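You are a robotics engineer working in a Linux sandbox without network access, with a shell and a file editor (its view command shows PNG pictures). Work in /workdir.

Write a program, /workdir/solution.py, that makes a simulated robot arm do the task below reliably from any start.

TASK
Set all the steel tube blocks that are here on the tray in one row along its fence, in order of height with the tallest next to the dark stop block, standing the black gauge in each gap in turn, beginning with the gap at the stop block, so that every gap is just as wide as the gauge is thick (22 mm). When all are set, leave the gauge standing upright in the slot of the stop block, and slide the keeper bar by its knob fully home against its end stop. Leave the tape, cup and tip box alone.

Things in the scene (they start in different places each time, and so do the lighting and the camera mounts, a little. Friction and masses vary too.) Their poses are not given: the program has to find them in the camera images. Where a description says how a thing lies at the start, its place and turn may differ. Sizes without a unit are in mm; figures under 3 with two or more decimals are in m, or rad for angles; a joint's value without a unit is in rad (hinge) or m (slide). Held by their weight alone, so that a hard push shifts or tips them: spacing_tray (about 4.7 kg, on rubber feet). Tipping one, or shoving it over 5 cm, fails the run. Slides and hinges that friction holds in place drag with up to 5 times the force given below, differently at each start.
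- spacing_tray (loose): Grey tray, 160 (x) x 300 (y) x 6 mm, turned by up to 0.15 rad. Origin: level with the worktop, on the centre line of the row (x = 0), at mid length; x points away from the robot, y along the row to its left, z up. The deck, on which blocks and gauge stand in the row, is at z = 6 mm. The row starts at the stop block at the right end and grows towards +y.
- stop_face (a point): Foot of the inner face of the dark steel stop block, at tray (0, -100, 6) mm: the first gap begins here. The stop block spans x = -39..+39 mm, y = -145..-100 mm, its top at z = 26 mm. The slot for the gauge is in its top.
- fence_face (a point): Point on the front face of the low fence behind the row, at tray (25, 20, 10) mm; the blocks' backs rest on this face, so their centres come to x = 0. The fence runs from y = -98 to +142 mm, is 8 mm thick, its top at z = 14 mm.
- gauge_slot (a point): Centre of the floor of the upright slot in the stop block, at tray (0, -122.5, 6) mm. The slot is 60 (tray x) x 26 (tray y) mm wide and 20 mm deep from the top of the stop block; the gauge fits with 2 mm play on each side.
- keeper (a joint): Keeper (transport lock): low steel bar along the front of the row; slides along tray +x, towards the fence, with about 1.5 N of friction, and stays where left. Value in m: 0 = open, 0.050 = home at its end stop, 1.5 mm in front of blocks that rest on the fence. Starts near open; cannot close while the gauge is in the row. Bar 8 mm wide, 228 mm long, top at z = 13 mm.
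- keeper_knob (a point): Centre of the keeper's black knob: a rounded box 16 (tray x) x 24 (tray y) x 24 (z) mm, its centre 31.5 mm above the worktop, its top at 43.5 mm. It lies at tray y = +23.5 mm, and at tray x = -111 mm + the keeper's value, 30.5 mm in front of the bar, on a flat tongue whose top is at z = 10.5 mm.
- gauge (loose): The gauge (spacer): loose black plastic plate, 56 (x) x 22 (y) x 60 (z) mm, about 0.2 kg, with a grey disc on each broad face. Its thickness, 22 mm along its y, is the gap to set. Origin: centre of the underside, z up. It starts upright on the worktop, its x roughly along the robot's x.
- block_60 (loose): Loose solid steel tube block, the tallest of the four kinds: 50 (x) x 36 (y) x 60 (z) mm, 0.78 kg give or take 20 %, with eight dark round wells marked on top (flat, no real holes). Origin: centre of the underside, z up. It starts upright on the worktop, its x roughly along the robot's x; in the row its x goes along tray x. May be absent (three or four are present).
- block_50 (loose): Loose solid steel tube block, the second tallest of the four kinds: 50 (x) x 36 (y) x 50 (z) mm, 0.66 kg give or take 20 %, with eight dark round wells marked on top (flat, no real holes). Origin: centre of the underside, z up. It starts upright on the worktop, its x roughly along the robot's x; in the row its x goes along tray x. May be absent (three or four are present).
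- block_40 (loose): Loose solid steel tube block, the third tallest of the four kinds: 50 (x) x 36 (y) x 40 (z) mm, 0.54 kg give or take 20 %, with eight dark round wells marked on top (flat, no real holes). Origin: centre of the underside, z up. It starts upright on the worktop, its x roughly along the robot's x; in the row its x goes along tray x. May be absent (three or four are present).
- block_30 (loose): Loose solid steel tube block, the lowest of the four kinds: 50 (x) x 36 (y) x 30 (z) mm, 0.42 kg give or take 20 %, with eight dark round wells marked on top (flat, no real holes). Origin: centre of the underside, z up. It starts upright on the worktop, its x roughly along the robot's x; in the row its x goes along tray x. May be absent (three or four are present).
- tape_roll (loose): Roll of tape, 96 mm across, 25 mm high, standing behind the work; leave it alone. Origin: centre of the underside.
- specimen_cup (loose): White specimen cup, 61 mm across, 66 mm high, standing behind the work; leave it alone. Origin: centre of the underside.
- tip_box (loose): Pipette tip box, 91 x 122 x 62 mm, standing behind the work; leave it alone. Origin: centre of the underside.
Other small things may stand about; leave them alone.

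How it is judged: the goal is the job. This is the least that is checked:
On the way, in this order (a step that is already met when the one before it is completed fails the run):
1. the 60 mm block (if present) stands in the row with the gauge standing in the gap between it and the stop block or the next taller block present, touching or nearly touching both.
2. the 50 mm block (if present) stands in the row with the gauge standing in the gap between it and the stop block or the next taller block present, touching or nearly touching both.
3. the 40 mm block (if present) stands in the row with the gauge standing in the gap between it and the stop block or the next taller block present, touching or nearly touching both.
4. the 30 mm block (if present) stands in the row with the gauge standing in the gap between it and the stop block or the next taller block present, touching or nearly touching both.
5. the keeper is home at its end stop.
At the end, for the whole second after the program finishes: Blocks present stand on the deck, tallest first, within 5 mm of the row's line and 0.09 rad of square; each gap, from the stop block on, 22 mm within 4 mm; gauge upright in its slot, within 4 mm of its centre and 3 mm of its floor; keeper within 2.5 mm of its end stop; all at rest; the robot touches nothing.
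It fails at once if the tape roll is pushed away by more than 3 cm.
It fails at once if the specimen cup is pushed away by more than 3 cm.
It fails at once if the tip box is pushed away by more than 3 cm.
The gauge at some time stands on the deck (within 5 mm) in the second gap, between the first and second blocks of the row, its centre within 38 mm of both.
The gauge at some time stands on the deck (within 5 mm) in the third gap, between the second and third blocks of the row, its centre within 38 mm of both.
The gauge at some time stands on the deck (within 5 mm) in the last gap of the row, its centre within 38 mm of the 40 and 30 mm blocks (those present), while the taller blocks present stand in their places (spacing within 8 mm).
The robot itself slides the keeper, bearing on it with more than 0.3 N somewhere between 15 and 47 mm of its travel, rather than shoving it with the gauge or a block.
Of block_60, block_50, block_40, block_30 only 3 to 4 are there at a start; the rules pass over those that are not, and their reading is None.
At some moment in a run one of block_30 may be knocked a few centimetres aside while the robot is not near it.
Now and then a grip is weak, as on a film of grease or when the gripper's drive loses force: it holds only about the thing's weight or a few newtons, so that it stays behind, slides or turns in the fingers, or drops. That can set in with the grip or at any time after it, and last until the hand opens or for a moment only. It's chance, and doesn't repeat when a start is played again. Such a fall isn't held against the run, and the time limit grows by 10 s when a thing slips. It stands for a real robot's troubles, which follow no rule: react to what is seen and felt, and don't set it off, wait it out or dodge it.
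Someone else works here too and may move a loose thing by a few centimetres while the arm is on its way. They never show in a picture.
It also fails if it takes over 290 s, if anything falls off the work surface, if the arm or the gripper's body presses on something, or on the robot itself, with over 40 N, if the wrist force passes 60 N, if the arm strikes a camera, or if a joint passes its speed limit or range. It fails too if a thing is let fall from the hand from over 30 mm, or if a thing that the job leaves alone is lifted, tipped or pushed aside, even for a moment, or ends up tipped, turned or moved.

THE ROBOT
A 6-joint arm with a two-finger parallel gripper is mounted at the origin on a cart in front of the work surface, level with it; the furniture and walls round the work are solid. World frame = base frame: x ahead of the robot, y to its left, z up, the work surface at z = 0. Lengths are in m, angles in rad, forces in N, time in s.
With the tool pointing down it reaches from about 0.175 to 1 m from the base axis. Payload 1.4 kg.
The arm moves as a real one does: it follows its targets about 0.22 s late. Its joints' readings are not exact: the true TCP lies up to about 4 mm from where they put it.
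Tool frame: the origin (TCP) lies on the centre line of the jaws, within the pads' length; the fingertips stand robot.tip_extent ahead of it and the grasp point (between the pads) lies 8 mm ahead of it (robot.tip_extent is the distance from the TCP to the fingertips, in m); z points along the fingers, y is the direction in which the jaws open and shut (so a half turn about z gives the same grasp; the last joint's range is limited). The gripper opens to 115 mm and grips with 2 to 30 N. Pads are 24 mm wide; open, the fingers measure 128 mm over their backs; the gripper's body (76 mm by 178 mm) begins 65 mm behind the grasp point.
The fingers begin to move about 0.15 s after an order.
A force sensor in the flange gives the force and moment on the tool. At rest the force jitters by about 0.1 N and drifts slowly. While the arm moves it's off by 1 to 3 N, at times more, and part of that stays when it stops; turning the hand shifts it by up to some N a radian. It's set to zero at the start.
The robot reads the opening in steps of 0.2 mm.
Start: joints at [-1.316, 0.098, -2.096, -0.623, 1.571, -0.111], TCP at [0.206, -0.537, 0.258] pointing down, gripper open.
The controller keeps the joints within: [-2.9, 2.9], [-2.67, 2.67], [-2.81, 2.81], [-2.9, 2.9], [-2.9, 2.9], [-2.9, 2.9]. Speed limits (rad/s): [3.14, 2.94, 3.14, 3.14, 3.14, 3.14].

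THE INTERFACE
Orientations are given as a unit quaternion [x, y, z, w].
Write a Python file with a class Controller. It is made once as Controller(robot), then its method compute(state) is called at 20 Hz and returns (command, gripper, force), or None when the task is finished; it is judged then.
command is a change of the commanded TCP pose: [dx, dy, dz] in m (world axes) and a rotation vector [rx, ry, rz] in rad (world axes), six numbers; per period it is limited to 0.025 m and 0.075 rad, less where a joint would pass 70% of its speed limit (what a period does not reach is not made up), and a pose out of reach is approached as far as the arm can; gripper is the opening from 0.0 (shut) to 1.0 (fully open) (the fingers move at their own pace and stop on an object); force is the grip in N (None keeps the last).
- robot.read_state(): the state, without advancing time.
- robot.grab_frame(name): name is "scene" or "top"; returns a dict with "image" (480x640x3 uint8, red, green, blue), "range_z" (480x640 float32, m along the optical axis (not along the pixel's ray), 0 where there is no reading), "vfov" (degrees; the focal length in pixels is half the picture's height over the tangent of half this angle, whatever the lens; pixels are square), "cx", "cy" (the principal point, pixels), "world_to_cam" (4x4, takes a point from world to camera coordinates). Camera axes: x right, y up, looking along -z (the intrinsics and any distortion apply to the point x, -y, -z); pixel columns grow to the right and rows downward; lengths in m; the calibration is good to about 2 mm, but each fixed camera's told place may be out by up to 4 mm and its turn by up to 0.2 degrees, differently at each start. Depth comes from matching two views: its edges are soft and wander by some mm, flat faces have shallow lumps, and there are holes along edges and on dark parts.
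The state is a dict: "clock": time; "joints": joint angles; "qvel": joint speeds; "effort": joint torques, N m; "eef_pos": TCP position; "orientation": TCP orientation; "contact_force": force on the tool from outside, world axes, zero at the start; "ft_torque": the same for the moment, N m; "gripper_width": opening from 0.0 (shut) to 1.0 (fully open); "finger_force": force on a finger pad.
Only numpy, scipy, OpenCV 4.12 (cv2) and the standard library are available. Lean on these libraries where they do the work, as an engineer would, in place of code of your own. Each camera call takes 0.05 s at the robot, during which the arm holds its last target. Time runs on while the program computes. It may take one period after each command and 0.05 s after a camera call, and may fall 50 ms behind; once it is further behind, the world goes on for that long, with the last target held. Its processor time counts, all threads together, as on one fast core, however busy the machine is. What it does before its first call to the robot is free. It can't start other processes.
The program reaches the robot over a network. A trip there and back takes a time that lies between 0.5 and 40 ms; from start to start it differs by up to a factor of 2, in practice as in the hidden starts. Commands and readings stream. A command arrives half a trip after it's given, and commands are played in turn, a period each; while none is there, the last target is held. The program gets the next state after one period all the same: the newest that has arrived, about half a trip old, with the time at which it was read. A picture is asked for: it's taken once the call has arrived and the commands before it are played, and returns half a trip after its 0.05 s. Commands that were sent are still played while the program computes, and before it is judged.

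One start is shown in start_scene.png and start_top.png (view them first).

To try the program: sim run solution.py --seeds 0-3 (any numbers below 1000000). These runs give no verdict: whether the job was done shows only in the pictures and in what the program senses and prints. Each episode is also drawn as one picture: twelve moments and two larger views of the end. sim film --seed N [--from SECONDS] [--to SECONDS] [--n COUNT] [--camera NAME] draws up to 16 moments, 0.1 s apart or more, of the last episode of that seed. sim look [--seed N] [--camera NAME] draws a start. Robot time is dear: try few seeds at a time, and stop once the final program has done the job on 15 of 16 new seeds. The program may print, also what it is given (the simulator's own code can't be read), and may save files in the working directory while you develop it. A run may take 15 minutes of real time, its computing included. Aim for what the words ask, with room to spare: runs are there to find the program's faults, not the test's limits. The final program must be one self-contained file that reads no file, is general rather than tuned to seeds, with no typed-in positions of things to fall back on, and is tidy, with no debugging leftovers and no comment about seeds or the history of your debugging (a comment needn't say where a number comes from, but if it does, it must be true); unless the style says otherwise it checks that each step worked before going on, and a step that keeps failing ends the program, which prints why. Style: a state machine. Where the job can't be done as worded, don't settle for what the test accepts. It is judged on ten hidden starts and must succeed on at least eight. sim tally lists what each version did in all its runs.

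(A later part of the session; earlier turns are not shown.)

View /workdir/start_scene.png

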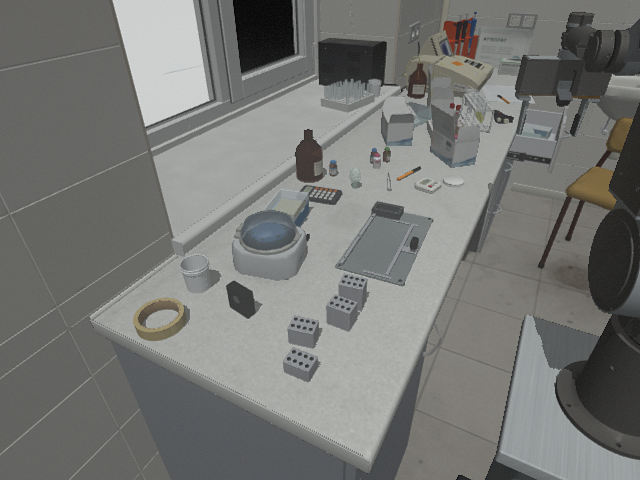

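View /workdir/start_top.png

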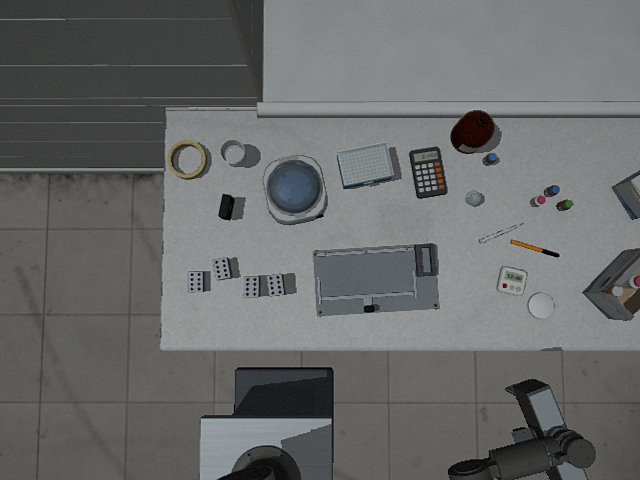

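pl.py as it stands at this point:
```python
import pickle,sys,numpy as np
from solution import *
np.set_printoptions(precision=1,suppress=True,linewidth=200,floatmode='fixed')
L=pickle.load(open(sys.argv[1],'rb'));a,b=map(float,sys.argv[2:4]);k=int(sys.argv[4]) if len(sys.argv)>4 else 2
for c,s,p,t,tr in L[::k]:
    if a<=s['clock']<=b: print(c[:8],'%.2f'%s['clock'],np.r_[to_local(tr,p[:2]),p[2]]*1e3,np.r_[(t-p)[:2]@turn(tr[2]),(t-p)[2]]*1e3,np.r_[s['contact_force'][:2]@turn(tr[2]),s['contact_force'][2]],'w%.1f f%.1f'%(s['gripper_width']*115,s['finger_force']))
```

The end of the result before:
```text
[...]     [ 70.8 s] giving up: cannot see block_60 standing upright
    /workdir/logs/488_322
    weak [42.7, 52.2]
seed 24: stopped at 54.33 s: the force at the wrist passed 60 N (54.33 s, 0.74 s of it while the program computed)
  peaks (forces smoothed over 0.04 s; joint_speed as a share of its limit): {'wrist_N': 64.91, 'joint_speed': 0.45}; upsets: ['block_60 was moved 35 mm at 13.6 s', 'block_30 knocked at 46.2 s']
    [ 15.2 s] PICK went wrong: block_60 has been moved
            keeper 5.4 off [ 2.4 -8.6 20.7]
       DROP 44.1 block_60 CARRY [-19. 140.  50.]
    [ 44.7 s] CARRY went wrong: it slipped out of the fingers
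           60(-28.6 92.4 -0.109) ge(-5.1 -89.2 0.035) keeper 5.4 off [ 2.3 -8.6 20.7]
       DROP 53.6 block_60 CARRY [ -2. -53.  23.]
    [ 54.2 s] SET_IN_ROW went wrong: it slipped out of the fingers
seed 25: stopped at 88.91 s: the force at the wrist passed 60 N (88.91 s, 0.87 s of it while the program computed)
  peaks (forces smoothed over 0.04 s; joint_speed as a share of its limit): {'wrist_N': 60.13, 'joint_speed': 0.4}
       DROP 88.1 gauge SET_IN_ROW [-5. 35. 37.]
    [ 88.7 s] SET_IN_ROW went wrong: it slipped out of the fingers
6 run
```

```bash
cd /workdir; sim film --seed 20 --from 47.6 --to 48.5 --n 8 --camera scene; sim film --seed 25 --from 87.9 --to 88.9 --n 8 --camera scene;  sim film --seed 22 --from 20.2 --to 22 --n 12 --camera scene; sim film --seed 23 --from 41.5 --to 70 --n 16 --camera top; python3 pl.py logs/488_322.log 57 67 5; grep -A22 "^seed 23" out.txt
```

```text
picture: /workdir/pics/part_2_20.png
picture: /workdir/pics/part_3_25.png
picture: /workdir/pics/part_4_22.png
picture: /workdir/pics/part_5_23.png
PICK 57.02 [-57.6 177.2  94.8] [ 29.3  -6.2 -13.7] [ 2.7 -3.1  0.0] w71.9 f0.0
PICK 57.27 [-32.1 171.0  81.5] [ 3.9 -0.0 -0.5] [ 0.4 -2.7 -0.5] w71.9 f0.0
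PICK 57.66 [-28.0 170.7  81.7] [ -0.2   0.2 -12.9] [ 0.4 -3.3  0.1] w71.9 f0.0
PICK 57.91 [-28.3 170.9  70.4] [ 0.1  0.1 -5.4] [ 0.3 -2.6 -0.2] w71.9 f0.0
PICK 58.16 [-27.9 170.8  65.7] [-0.2  0.2 -4.3] [ 0.2 -3.4  0.4] w71.9 f0.0
PICK 58.41 [-27.8 170.7  62.2] [-0.3  0.2 -4.4] [ 0.4 -2.9  0.3] w71.9 f0.0
PICK 58.66 [-27.9 170.8  58.3] [-0.3  0.2 -6.1] [ 0.0 -3.1 -0.3] w71.9 f0.0
PICK 58.91 [-28.2 170.8  52.7] [-0.0  0.1 -6.6] [ 0.1 -3.5  0.2] w71.9 f0.0
PICK 59.16 [-28.5 171.0  46.4] [ 0.4 -0.0 -6.4] [ 0.2 -3.6  0.7] w71.9 f0.0
PICK 59.41 [-28.5 171.0  40.9] [ 0.4 -0.0 -0.9] [-0.3 -2.9  0.0] w71.9 f0.0
PICK 59.66 [-28.1 170.8  40.4] [-0.1  0.1 -0.4] [-0.1 -3.2  0.2] w71.9 f0.0
PICK 59.91 [-27.9 170.9  40.4] [-0.3  0.1 -0.4] [-0.6 -2.6  2.3] w49.9 f30.0
CARRY 60.29 [-27.9 170.9  40.5] [-0.2  0.1 15.1] [ 2.8 -2.8 -0.2] w49.9 f30.0
CARRY 60.54 [-29.7 171.3  52.5] [ 1.6 -0.4 18.7] [ 0.1 -3.5 -8.3] w49.9 f30.0
CARRY 60.79 [-27.8 170.7  70.5] [-0.4  0.3  0.7] [ 0.1 -3.3 -8.3] w49.9 f30.0
CARRY 61.04 [-28.7 171.0  70.4] [ 0.8 -2.5  0.8] [ 0.4 -3.2 -8.9] w49.9 f30.0
CARRY 61.29 [-27.8 167.3  71.1] [  4.4 -36.0   0.1] [ 0.4 -2.6 -9.4] w49.9 f30.0
CARRY 61.54 [-23.0 133.7  71.9] [  4.8 -46.5  -0.7] [ 0.6 -3.2 -8.6] w49.9 f30.0
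CARRY 61.79 [-18.3  90.4  71.2] [  5.3 -47.3   0.0] [ 0.1 -1.9 -9.3] w49.9 f30.0
CARRY 62.04 [-13.0  46.8  71.3] [  5.2 -47.8  -0.1] [ 1.3 -3.6 -8.1] w49.9 f30.0
CARRY 62.29 [-7.8  2.9 71.2] [  5.0 -45.5  -0.0] [ 0.9 -3.3 -9.0] w49.9 f30.0
CARRY 62.54 [ -2.9 -37.3  71.3] [  0.9 -13.6  -0.1] [ 0.8 -3.7 -8.0] w49.9 f30.0
CARRY 62.79 [ -2.6 -49.8  70.9] [ 0.6 -9.7  0.3] [-0.0 -2.4 -9.2] w49.9 f30.0
SET_IN_R 63.04 [ -1.5 -56.7  71.1] [-0.5 -2.8 -0.8] [-0.8  5.2 -4.3] w49.9 f30.0
SET_IN_R 63.29 [ -1.4 -56.7  69.9] [-0.6 -2.8  2.5] [ 0.1  7.0 -2.9] w49.9 f30.0
SET_IN_R 63.54 [ -1.5 -56.7  69.9] [-0.5 -2.8  2.6] [ 0.5  3.8 -6.2] w49.9 f30.0
SET_IN_R 63.79 [ -1.6 -57.4  71.1] [-0.4 -2.1  1.3] [ 0.3  3.0 -5.4] w49.9 f30.0
SET_IN_R 64.04 [ -1.6 -57.4  71.2] [-0.4 -2.4  1.3] [ 0.4  3.0 -5.6] w49.9 f30.0
SET_IN_R 64.29 [ -1.6 -57.6  71.2] [-0.4 -0.0  1.3] [-0.1  4.7 -4.6] w49.9 f30.0
SET_IN_R 64.54 [ -1.5 -57.6  71.4] [0.8 0.0 1.0] [ 0.1  3.8 -5.4] w49.9 f30.0
SET_IN_R 64.79 [ -1.4 -57.5  71.6] [ 1.9 -0.1  0.9] [ 0.5  1.3 -6.4] w49.9 f30.0
SET_IN_R 65.04 [  0.2 -58.1  72.8] [ 1.5  0.4 -0.3] [-0.8 -1.1 -7.6] w49.9 f30.0
SET_IN_R 65.29 [  1.9 -58.4  73.5] [ 1.1  0.8 -1.0] [-0.3 -1.6 -6.9] w49.9 f30.0
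SET_IN_R 65.54 [  3.0 -57.9  72.8] [ 1.0  0.3 -0.4] [-0.1 -0.8 -7.7] w49.9 f30.0
SET_IN_R 65.79 [  3.9 -57.7  72.6] [ 0.1  0.1 -0.1] [-0.2 -1.1 -6.5] w49.9 f30.0
RECOVER 66.04 [  4.0 -57.7  72.6] [ 0.0  0.1 -0.1] [-0.6 -1.1 -6.8] w49.9 f30.0
RECOVER 66.29 [  4.0 -57.7  72.5] [-0.0  0.1 -3.0] [-0.6 -0.4 -5.6] w49.9 f30.0
RECOVER 66.54 [  5.0 -57.0  71.0] [-1.0 -0.6  1.0] [-0.4  4.2  0.7] w49.9 f30.0
RECOVER 66.79 [  4.9 -56.9  71.3] [-0.9 -0.7  0.8] [ 1.5  1.1 -4.7] w49.9 f20.0
seed 23: ran (72.7 s, 1.38 s of it while the program computed)
  peaks (forces smoothed over 0.04 s; joint_speed as a share of its limit): {'wrist_N': 27.75, 'joint_speed': 0.45}; upsets: ['block_60 was moved 27 mm at 11.8 s', 'block_30 knocked at 41.9 s']
  printed:
            keeper 7.8 off [ 0.  0. 19.]
    [  0.9 s] touch off on the tray
            keeper 7.8 off [-1.  -2.4 20.7]
    [ 10.7 s] stand the gauge in the gap for block_60
    [ 13.1 s] PICK went wrong: block_60 has been moved
            keeper 7.6 off [-1.  -2.4 20.7]
    [ 16.0 s] stand the gauge in the gap for block_60
           ge(-2.8 -89.2 0.008) keeper 7.6 off [-1.1 -2.3 20.7]
    [ 35.7 s] set block_60 against the gauge
       DROP 42.5 block_60 CARRY [-31. 193.  40.]
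    [ 43.1 s] CARRY went wrong: it slipped out of the fingers
           ge(-4.1 -89.5 0.012) keeper 7.6 off [-1.1 -2.3 20.7]
    [ 45.7 s] move block_30 in from the edge
       DROP 52.0 block_30 SET_ASIDE [-126.  472.   10.]
           ge(-3.0 -89.3 0.008) keeper 7.6 off [-1.1 -2.3 20.7]
    [ 56.0 s] set block_60 against the gauge
    [ 65.8 s] SET_IN_ROW went wrong: did not feel the fence
    [ 70.8 s] giving up: cannot see block_60 standing upright
    /workdir/logs/488_322
    weak [42.7, 52.2]
--
seed 23 drawn, picture: /workdir/pics/film_47_23.png
seed 24 drawn, picture: /workdir/pics/film_47_24.png
seed 25 drawn, picture: /workdir/pics/film_47_25.png
6 run
```

View /workdir/pics/part_2_20.png

View /workdir/pics/part_4_22.png

View /workdir/pics/part_5_23.png

```bash
cd /workdir; python3 pl.py logs/530_258.log 55.8 57.2 1;python3 pl.py logs/530_258.log 17.2 18.6 2;  python3 pl.py logs/511_292.log 20.3 21.5 1
```

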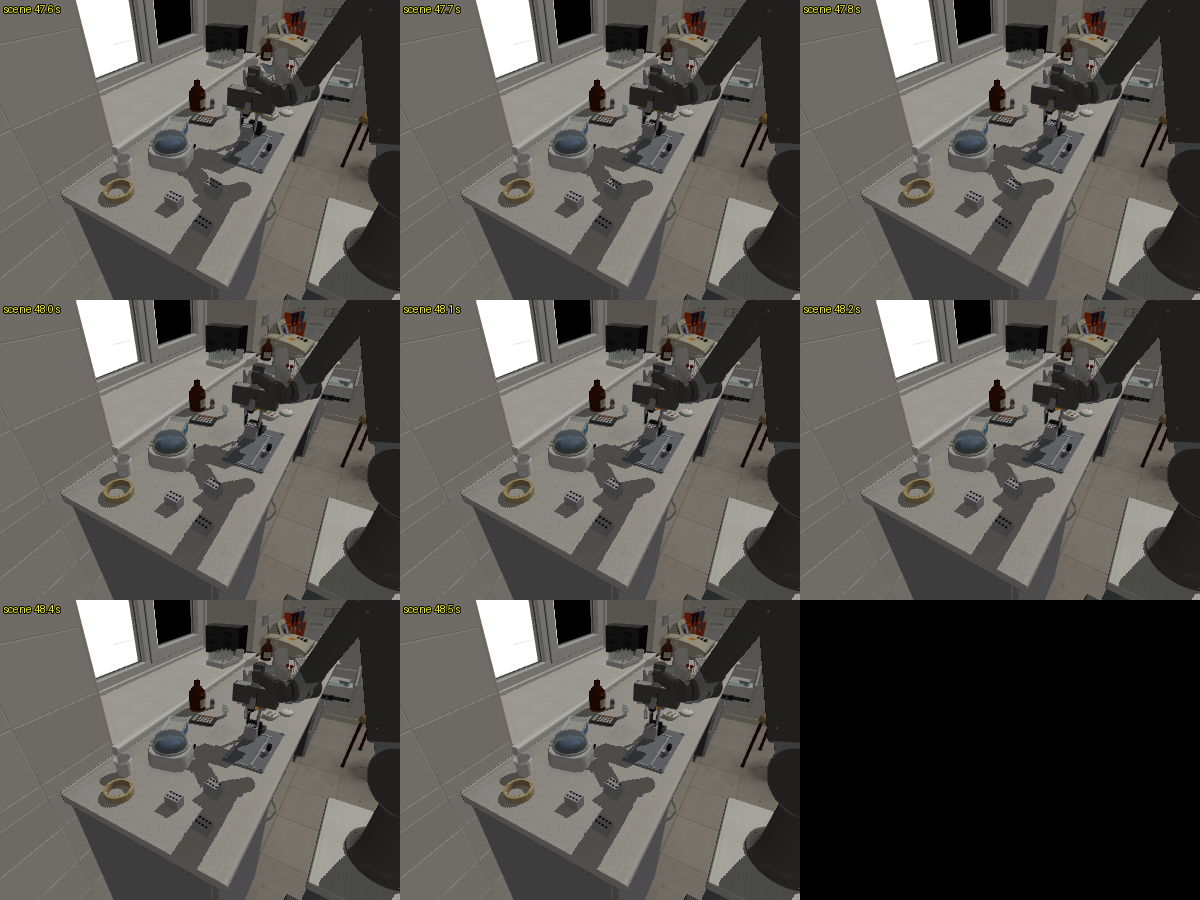

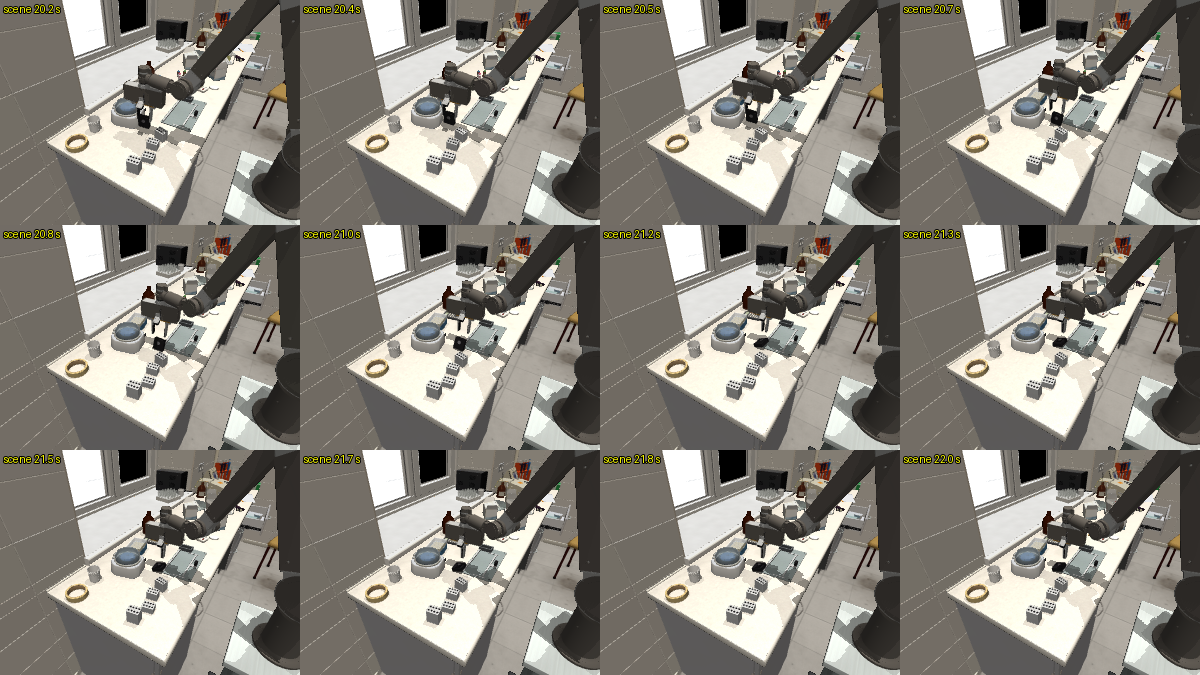

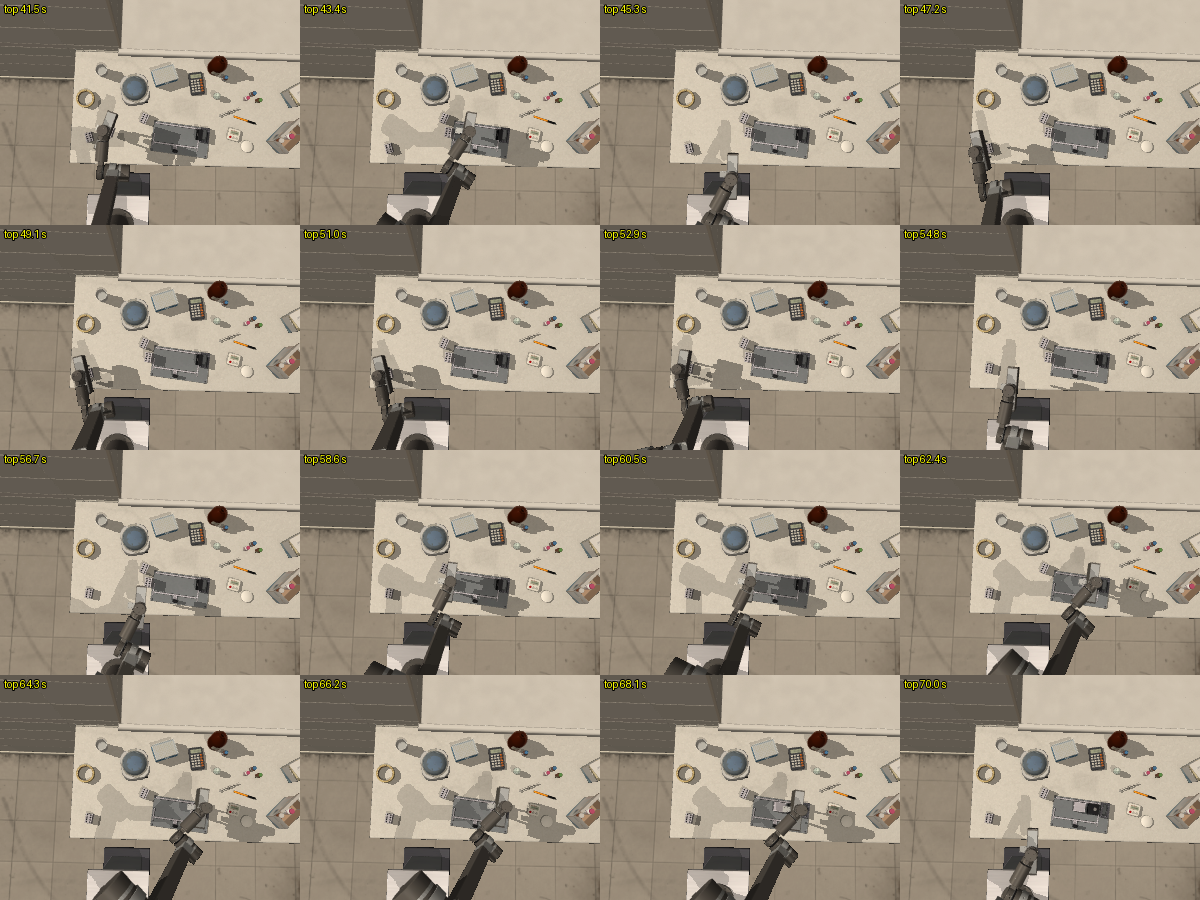

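```text
CARRY 55.83 [ -7.4 149.1  79.8] [  1.6 -49.1  -0.8] [-0.7  0.1 -4.9] w49.9 f30.0
CARRY 55.88 [ -7.2 140.3  79.8] [  1.6 -49.1  -0.8] [ 0.1 -1.7 -6.0] w49.9 f30.0
CARRY 55.93 [ -7.0 131.5  79.7] [  1.6 -49.1  -0.7] [ 1.0 -0.4 -6.2] w49.9 f30.0
CARRY 55.98 [ -6.8 122.7  79.7] [  1.7 -49.2  -0.7] [ 1.9 -0.5 -6.4] w49.9 f30.0
CARRY 56.03 [ -6.6 113.9  79.7] [  1.7 -49.2  -0.7] [ 0.9 -1.4 -6.6] w49.9 f30.0
CARRY 56.08 [ -6.4 105.1  79.7] [  1.7 -49.2  -0.7] [ 0.9  0.1 -7.7] w49.9 f30.0
CARRY 56.13 [-6.2 96.3 79.7] [  1.7 -49.2  -0.7] [-0.3 -2.7 -8.2] w49.9 f30.0
CARRY 56.18 [-5.7 87.4 80.0] [  1.5 -49.1  -1.0] [-0.2 -0.3  0.2] w50.7 f0.0
CARRY 56.23 [-4.6 78.3 80.8] [  0.6 -48.9  -1.8] [ 0.6 -0.8 -0.2] w52.2 f0.0
CARRY 56.28 [-3.7 69.3 81.5] [  0.0 -48.6  -2.5] [ 0.1 -0.1 -0.4] w52.6 f0.0
CARRY 56.33 [-3.3 60.3 81.8] [ -0.2 -48.5  -2.8] [ 0.0  0.7 -0.8] w52.8 f0.0
CARRY 56.38 [-3.1 51.5 81.9] [ -0.2 -48.5  -2.9] [ 1.8 -1.1 -0.2] w52.8 f0.0
CARRY 56.43 [-2.9 42.7 81.8] [ -0.1 -48.5  -2.8] [ 2.2 -0.9  1.8] w52.8 f0.0
CARRY 56.48 [-2.8 33.9 81.8] [ -0.0 -48.5  -2.8] [0.6 0.1 0.3] w51.7 f0.0
CARRY 56.53 [-2.6 25.1 81.7] [  0.0 -48.5  -2.7] [ 1.3 -0.8 -0.1] w46.3 f0.0
CARRY 56.58 [-2.4 16.2 81.7] [ -0.1 -15.8  -1.1] [ 0.7 -1.8 -0.4] w39.5 f0.0
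CARRY 56.63 [-2.2  7.4 81.7] [-0.2  8.8 -0.0] [ 1.6 -0.9 -0.2] w31.8 f0.0
RECOVER 56.68 [-2.0 -1.3 81.7] [-0.5 17.5 -0.0] [ 0.9 -2.1  0.4] w23.9 f0.0
RECOVER 56.73 [-1.6 -6.6 81.7] [-0.9 22.9 -0.0] [ 0.4 -2.7  0.2] w16.0 f0.0
RECOVER 56.78 [-1.2 -5.6 81.7] [-1.2 21.9 -0.0] [ 0.9 -1.5 -0.4] w8.1 f0.0
RECOVER 56.83 [-1.5 -0.5 81.4] [-1.0 16.7  0.3] [ 1.0  0.3 -0.6] w2.9 f0.0
RECOVER 56.88 [-2.3  5.5 81.1] [-0.2 10.7  0.6] [ 0.6 -0.2  0.6] w1.0 f0.0
RECOVER 56.93 [-2.9 10.3 81.1] [0.5 6.0 0.6] [ 0.1  0.5 -0.5] w0.4 f0.0
RECOVER 56.98 [-3.0 13.3 81.4] [0.6 2.9 0.3] [ 0.9 -0.3 -0.2] w0.4 f0.0
RECOVER 57.03 [-2.7 14.9 81.8] [ 0.3  1.4 -0.1] [ 0.4 -0.7 -0.3] w0.4 f0.0
RECOVER 57.08 [-2.4 15.6 82.1] [-0.0  0.6 -0.4] [ 1.1 -0.0  0.3] w0.4 f0.0
RECOVER 57.13 [-2.3 15.9 82.1] [-0.1  0.3 -0.4] [ 1.0 -0.6 -0.1] w0.4 f0.0
SURVEY 57.18 [-2.3 16.0 82.1] [-0.3  0.3 -0.3] [ 0.7 -0.5  0.1] w0.4 f0.0
PICK 17.23 [ 62.6 403.8  40.5] [-0.3  0.1 -0.5] [0.7 0.2 0.4] w56.9 f0.1
PICK 17.33 [ 62.6 403.8  40.5] [-0.3  0.1 -0.5] [-0.3 -0.5  2.2] w55.9 f20.0
CARRY 17.43 [ 62.6 403.8  40.5] [-0.3  0.1  0.1] [0.4 0.0 1.2] w55.9 f20.0
CARRY 17.76 [ 62.6 403.8  40.3] [-0.3  0.1  6.7] [1.5 0.3 1.2] w55.9 f8.8
CARRY 17.86 [ 62.6 403.8  40.3] [-0.2  0.1 16.1] [1.6 0.4 0.9] w55.9 f8.8
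CARRY 17.96 [ 61.7 403.6  41.7] [ 0.6  0.3 24.0] [ 0.9 -0.9 -1.4] w55.9 f8.8
CARRY 18.06 [ 61.7 403.6  48.6] [ 0.6  0.2 26.5] [ 0.6 -0.2 -0.6] w55.9 f8.8
CARRY 18.16 [ 62.3 403.8  58.6] [ 0.1  0.1 25.2] [ 0.4 -0.1 -0.7] w54.9 f8.7
RECOVER 18.26 [ 62.7 403.9  68.8] [-0.1 -0.0 15.0] [ 0.5 -0.1  0.2] w23.5 f0.0
RECOVER 18.36 [ 62.7 403.9  77.5] [-0.0 -0.0  6.3] [-0.0 -0.3 -0.2] w3.1 f0.0
RECOVER 18.46 [ 62.9 403.9  82.5] [-0.3 -0.1  1.3] [ 0.8 -0.4  0.2] w0.4 f0.0
RECOVER 18.56 [ 62.7 403.9  83.3] [-0.1 -0.0  0.5] [ 1.2 -0.7 -0.4] w0.4 f0.0
CARRY 20.32 [ 68.7 241.4  79.2] [-11.4 -47.1  -0.2] [-0.7  0.5 -1.8] w55.9 f20.0
CARRY 20.37 [ 66.7 232.7  79.2] [-11.4 -47.1  -0.2] [ 0.4  0.6 -1.0] w55.9 f20.0
CARRY 20.42 [ 64.6 224.0  79.2] [-11.4 -47.1  -0.2] [-1.0  1.9 -2.2] w55.9 f20.0
CARRY 20.47 [ 62.6 215.3  79.2] [-11.4 -47.1  -0.2] [-1.5  1.7 -1.7] w55.9 f20.0
CARRY 20.52 [ 60.5 206.5  79.2] [-11.4 -47.1  -0.2] [-0.5  0.9 -1.5] w55.9 f20.0
CARRY 20.57 [ 58.5 197.8  79.2] [-11.4 -47.1  -0.2] [-0.2  0.3 -2.6] w55.9 f20.0
CARRY 20.62 [ 56.5 189.0  79.4] [-11.5 -47.1  -0.4] [-0.2 -0.4  0.3] w57.2 f0.0
CARRY 20.67 [ 54.6 180.3  79.5] [-11.6 -47.0  -0.5] [0.3 0.9 0.9] w58.4 f0.0
CARRY 20.72 [ 52.4 171.6  79.5] [-11.5 -47.1  -0.5] [-0.6  1.5  0.1] w58.6 f0.0
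CARRY 20.77 [ 50.2 162.9  79.6] [-11.3 -47.1  -0.6] [-1.0  1.2  0.9] w58.8 f0.0
CARRY 20.82 [ 48.2 154.2  79.9] [-11.4 -47.1  -0.9] [-0.4 -0.2 -1.8] w58.8 f0.0
CARRY 20.87 [ 46.4 145.4  80.4] [-11.5 -47.1  -1.4] [-1.3  0.8 -0.6] w58.8 f0.0
CARRY 20.92 [ 44.4 136.6  80.7] [-11.7 -47.0  -1.7] [-0.7  1.2  0.1] w57.2 f0.0
CARRY 20.97 [ 42.5 127.8  80.8] [ -3.8 -15.0  -0.7] [-1.3  0.2  0.4] w51.3 f0.0
CARRY 21.02 [ 40.4 119.1  80.9] [ 2.0  8.7 -0.0] [-0.5  0.3 -0.7] w44.3 f0.0
RECOVER 21.07 [ 38.5 110.7  80.8] [ 4.0 17.1  0.0] [-0.5 -1.3 -1.8] w36.6 f0.0
RECOVER 21.12 [ 37.6 106.5  80.8] [ 4.9 21.3  0.1] [-0.7 -1.7 -0.4] w28.7 f0.0
RECOVER 21.17 [ 38.1 108.3  80.7] [ 4.3 19.6  0.2] [-0.3 -0.5 -0.1] w20.8 f0.0
RECOVER 21.22 [ 39.5 113.2  80.5] [ 3.0 14.6  0.3] [0.3 0.2 0.2] w12.9 f0.0
RECOVER 21.27 [ 40.6 118.4  80.4] [1.9 9.4 0.4] [ 0.1  1.0 -0.5] w5.4 f0.0
RECOVER 21.32 [ 41.4 122.5  80.5] [1.1 5.3 0.4] [-0.4  0.8 -0.4] w1.9 f0.0
RECOVER 21.37 [ 41.9 125.1  80.6] [0.6 2.7 0.3] [0.2 0.0 0.8] w0.6 f0.0
RECOVER 21.42 [ 42.3 126.6  80.8] [0.2 1.3 0.1] [-1.0  0.8 -0.3] w0.4 f0.0
RECOVER 21.47 [ 42.5 127.3  80.9] [-0.1  0.6  0.1] [-0.6 -0.3  0.2] w0.4 f0.0
```

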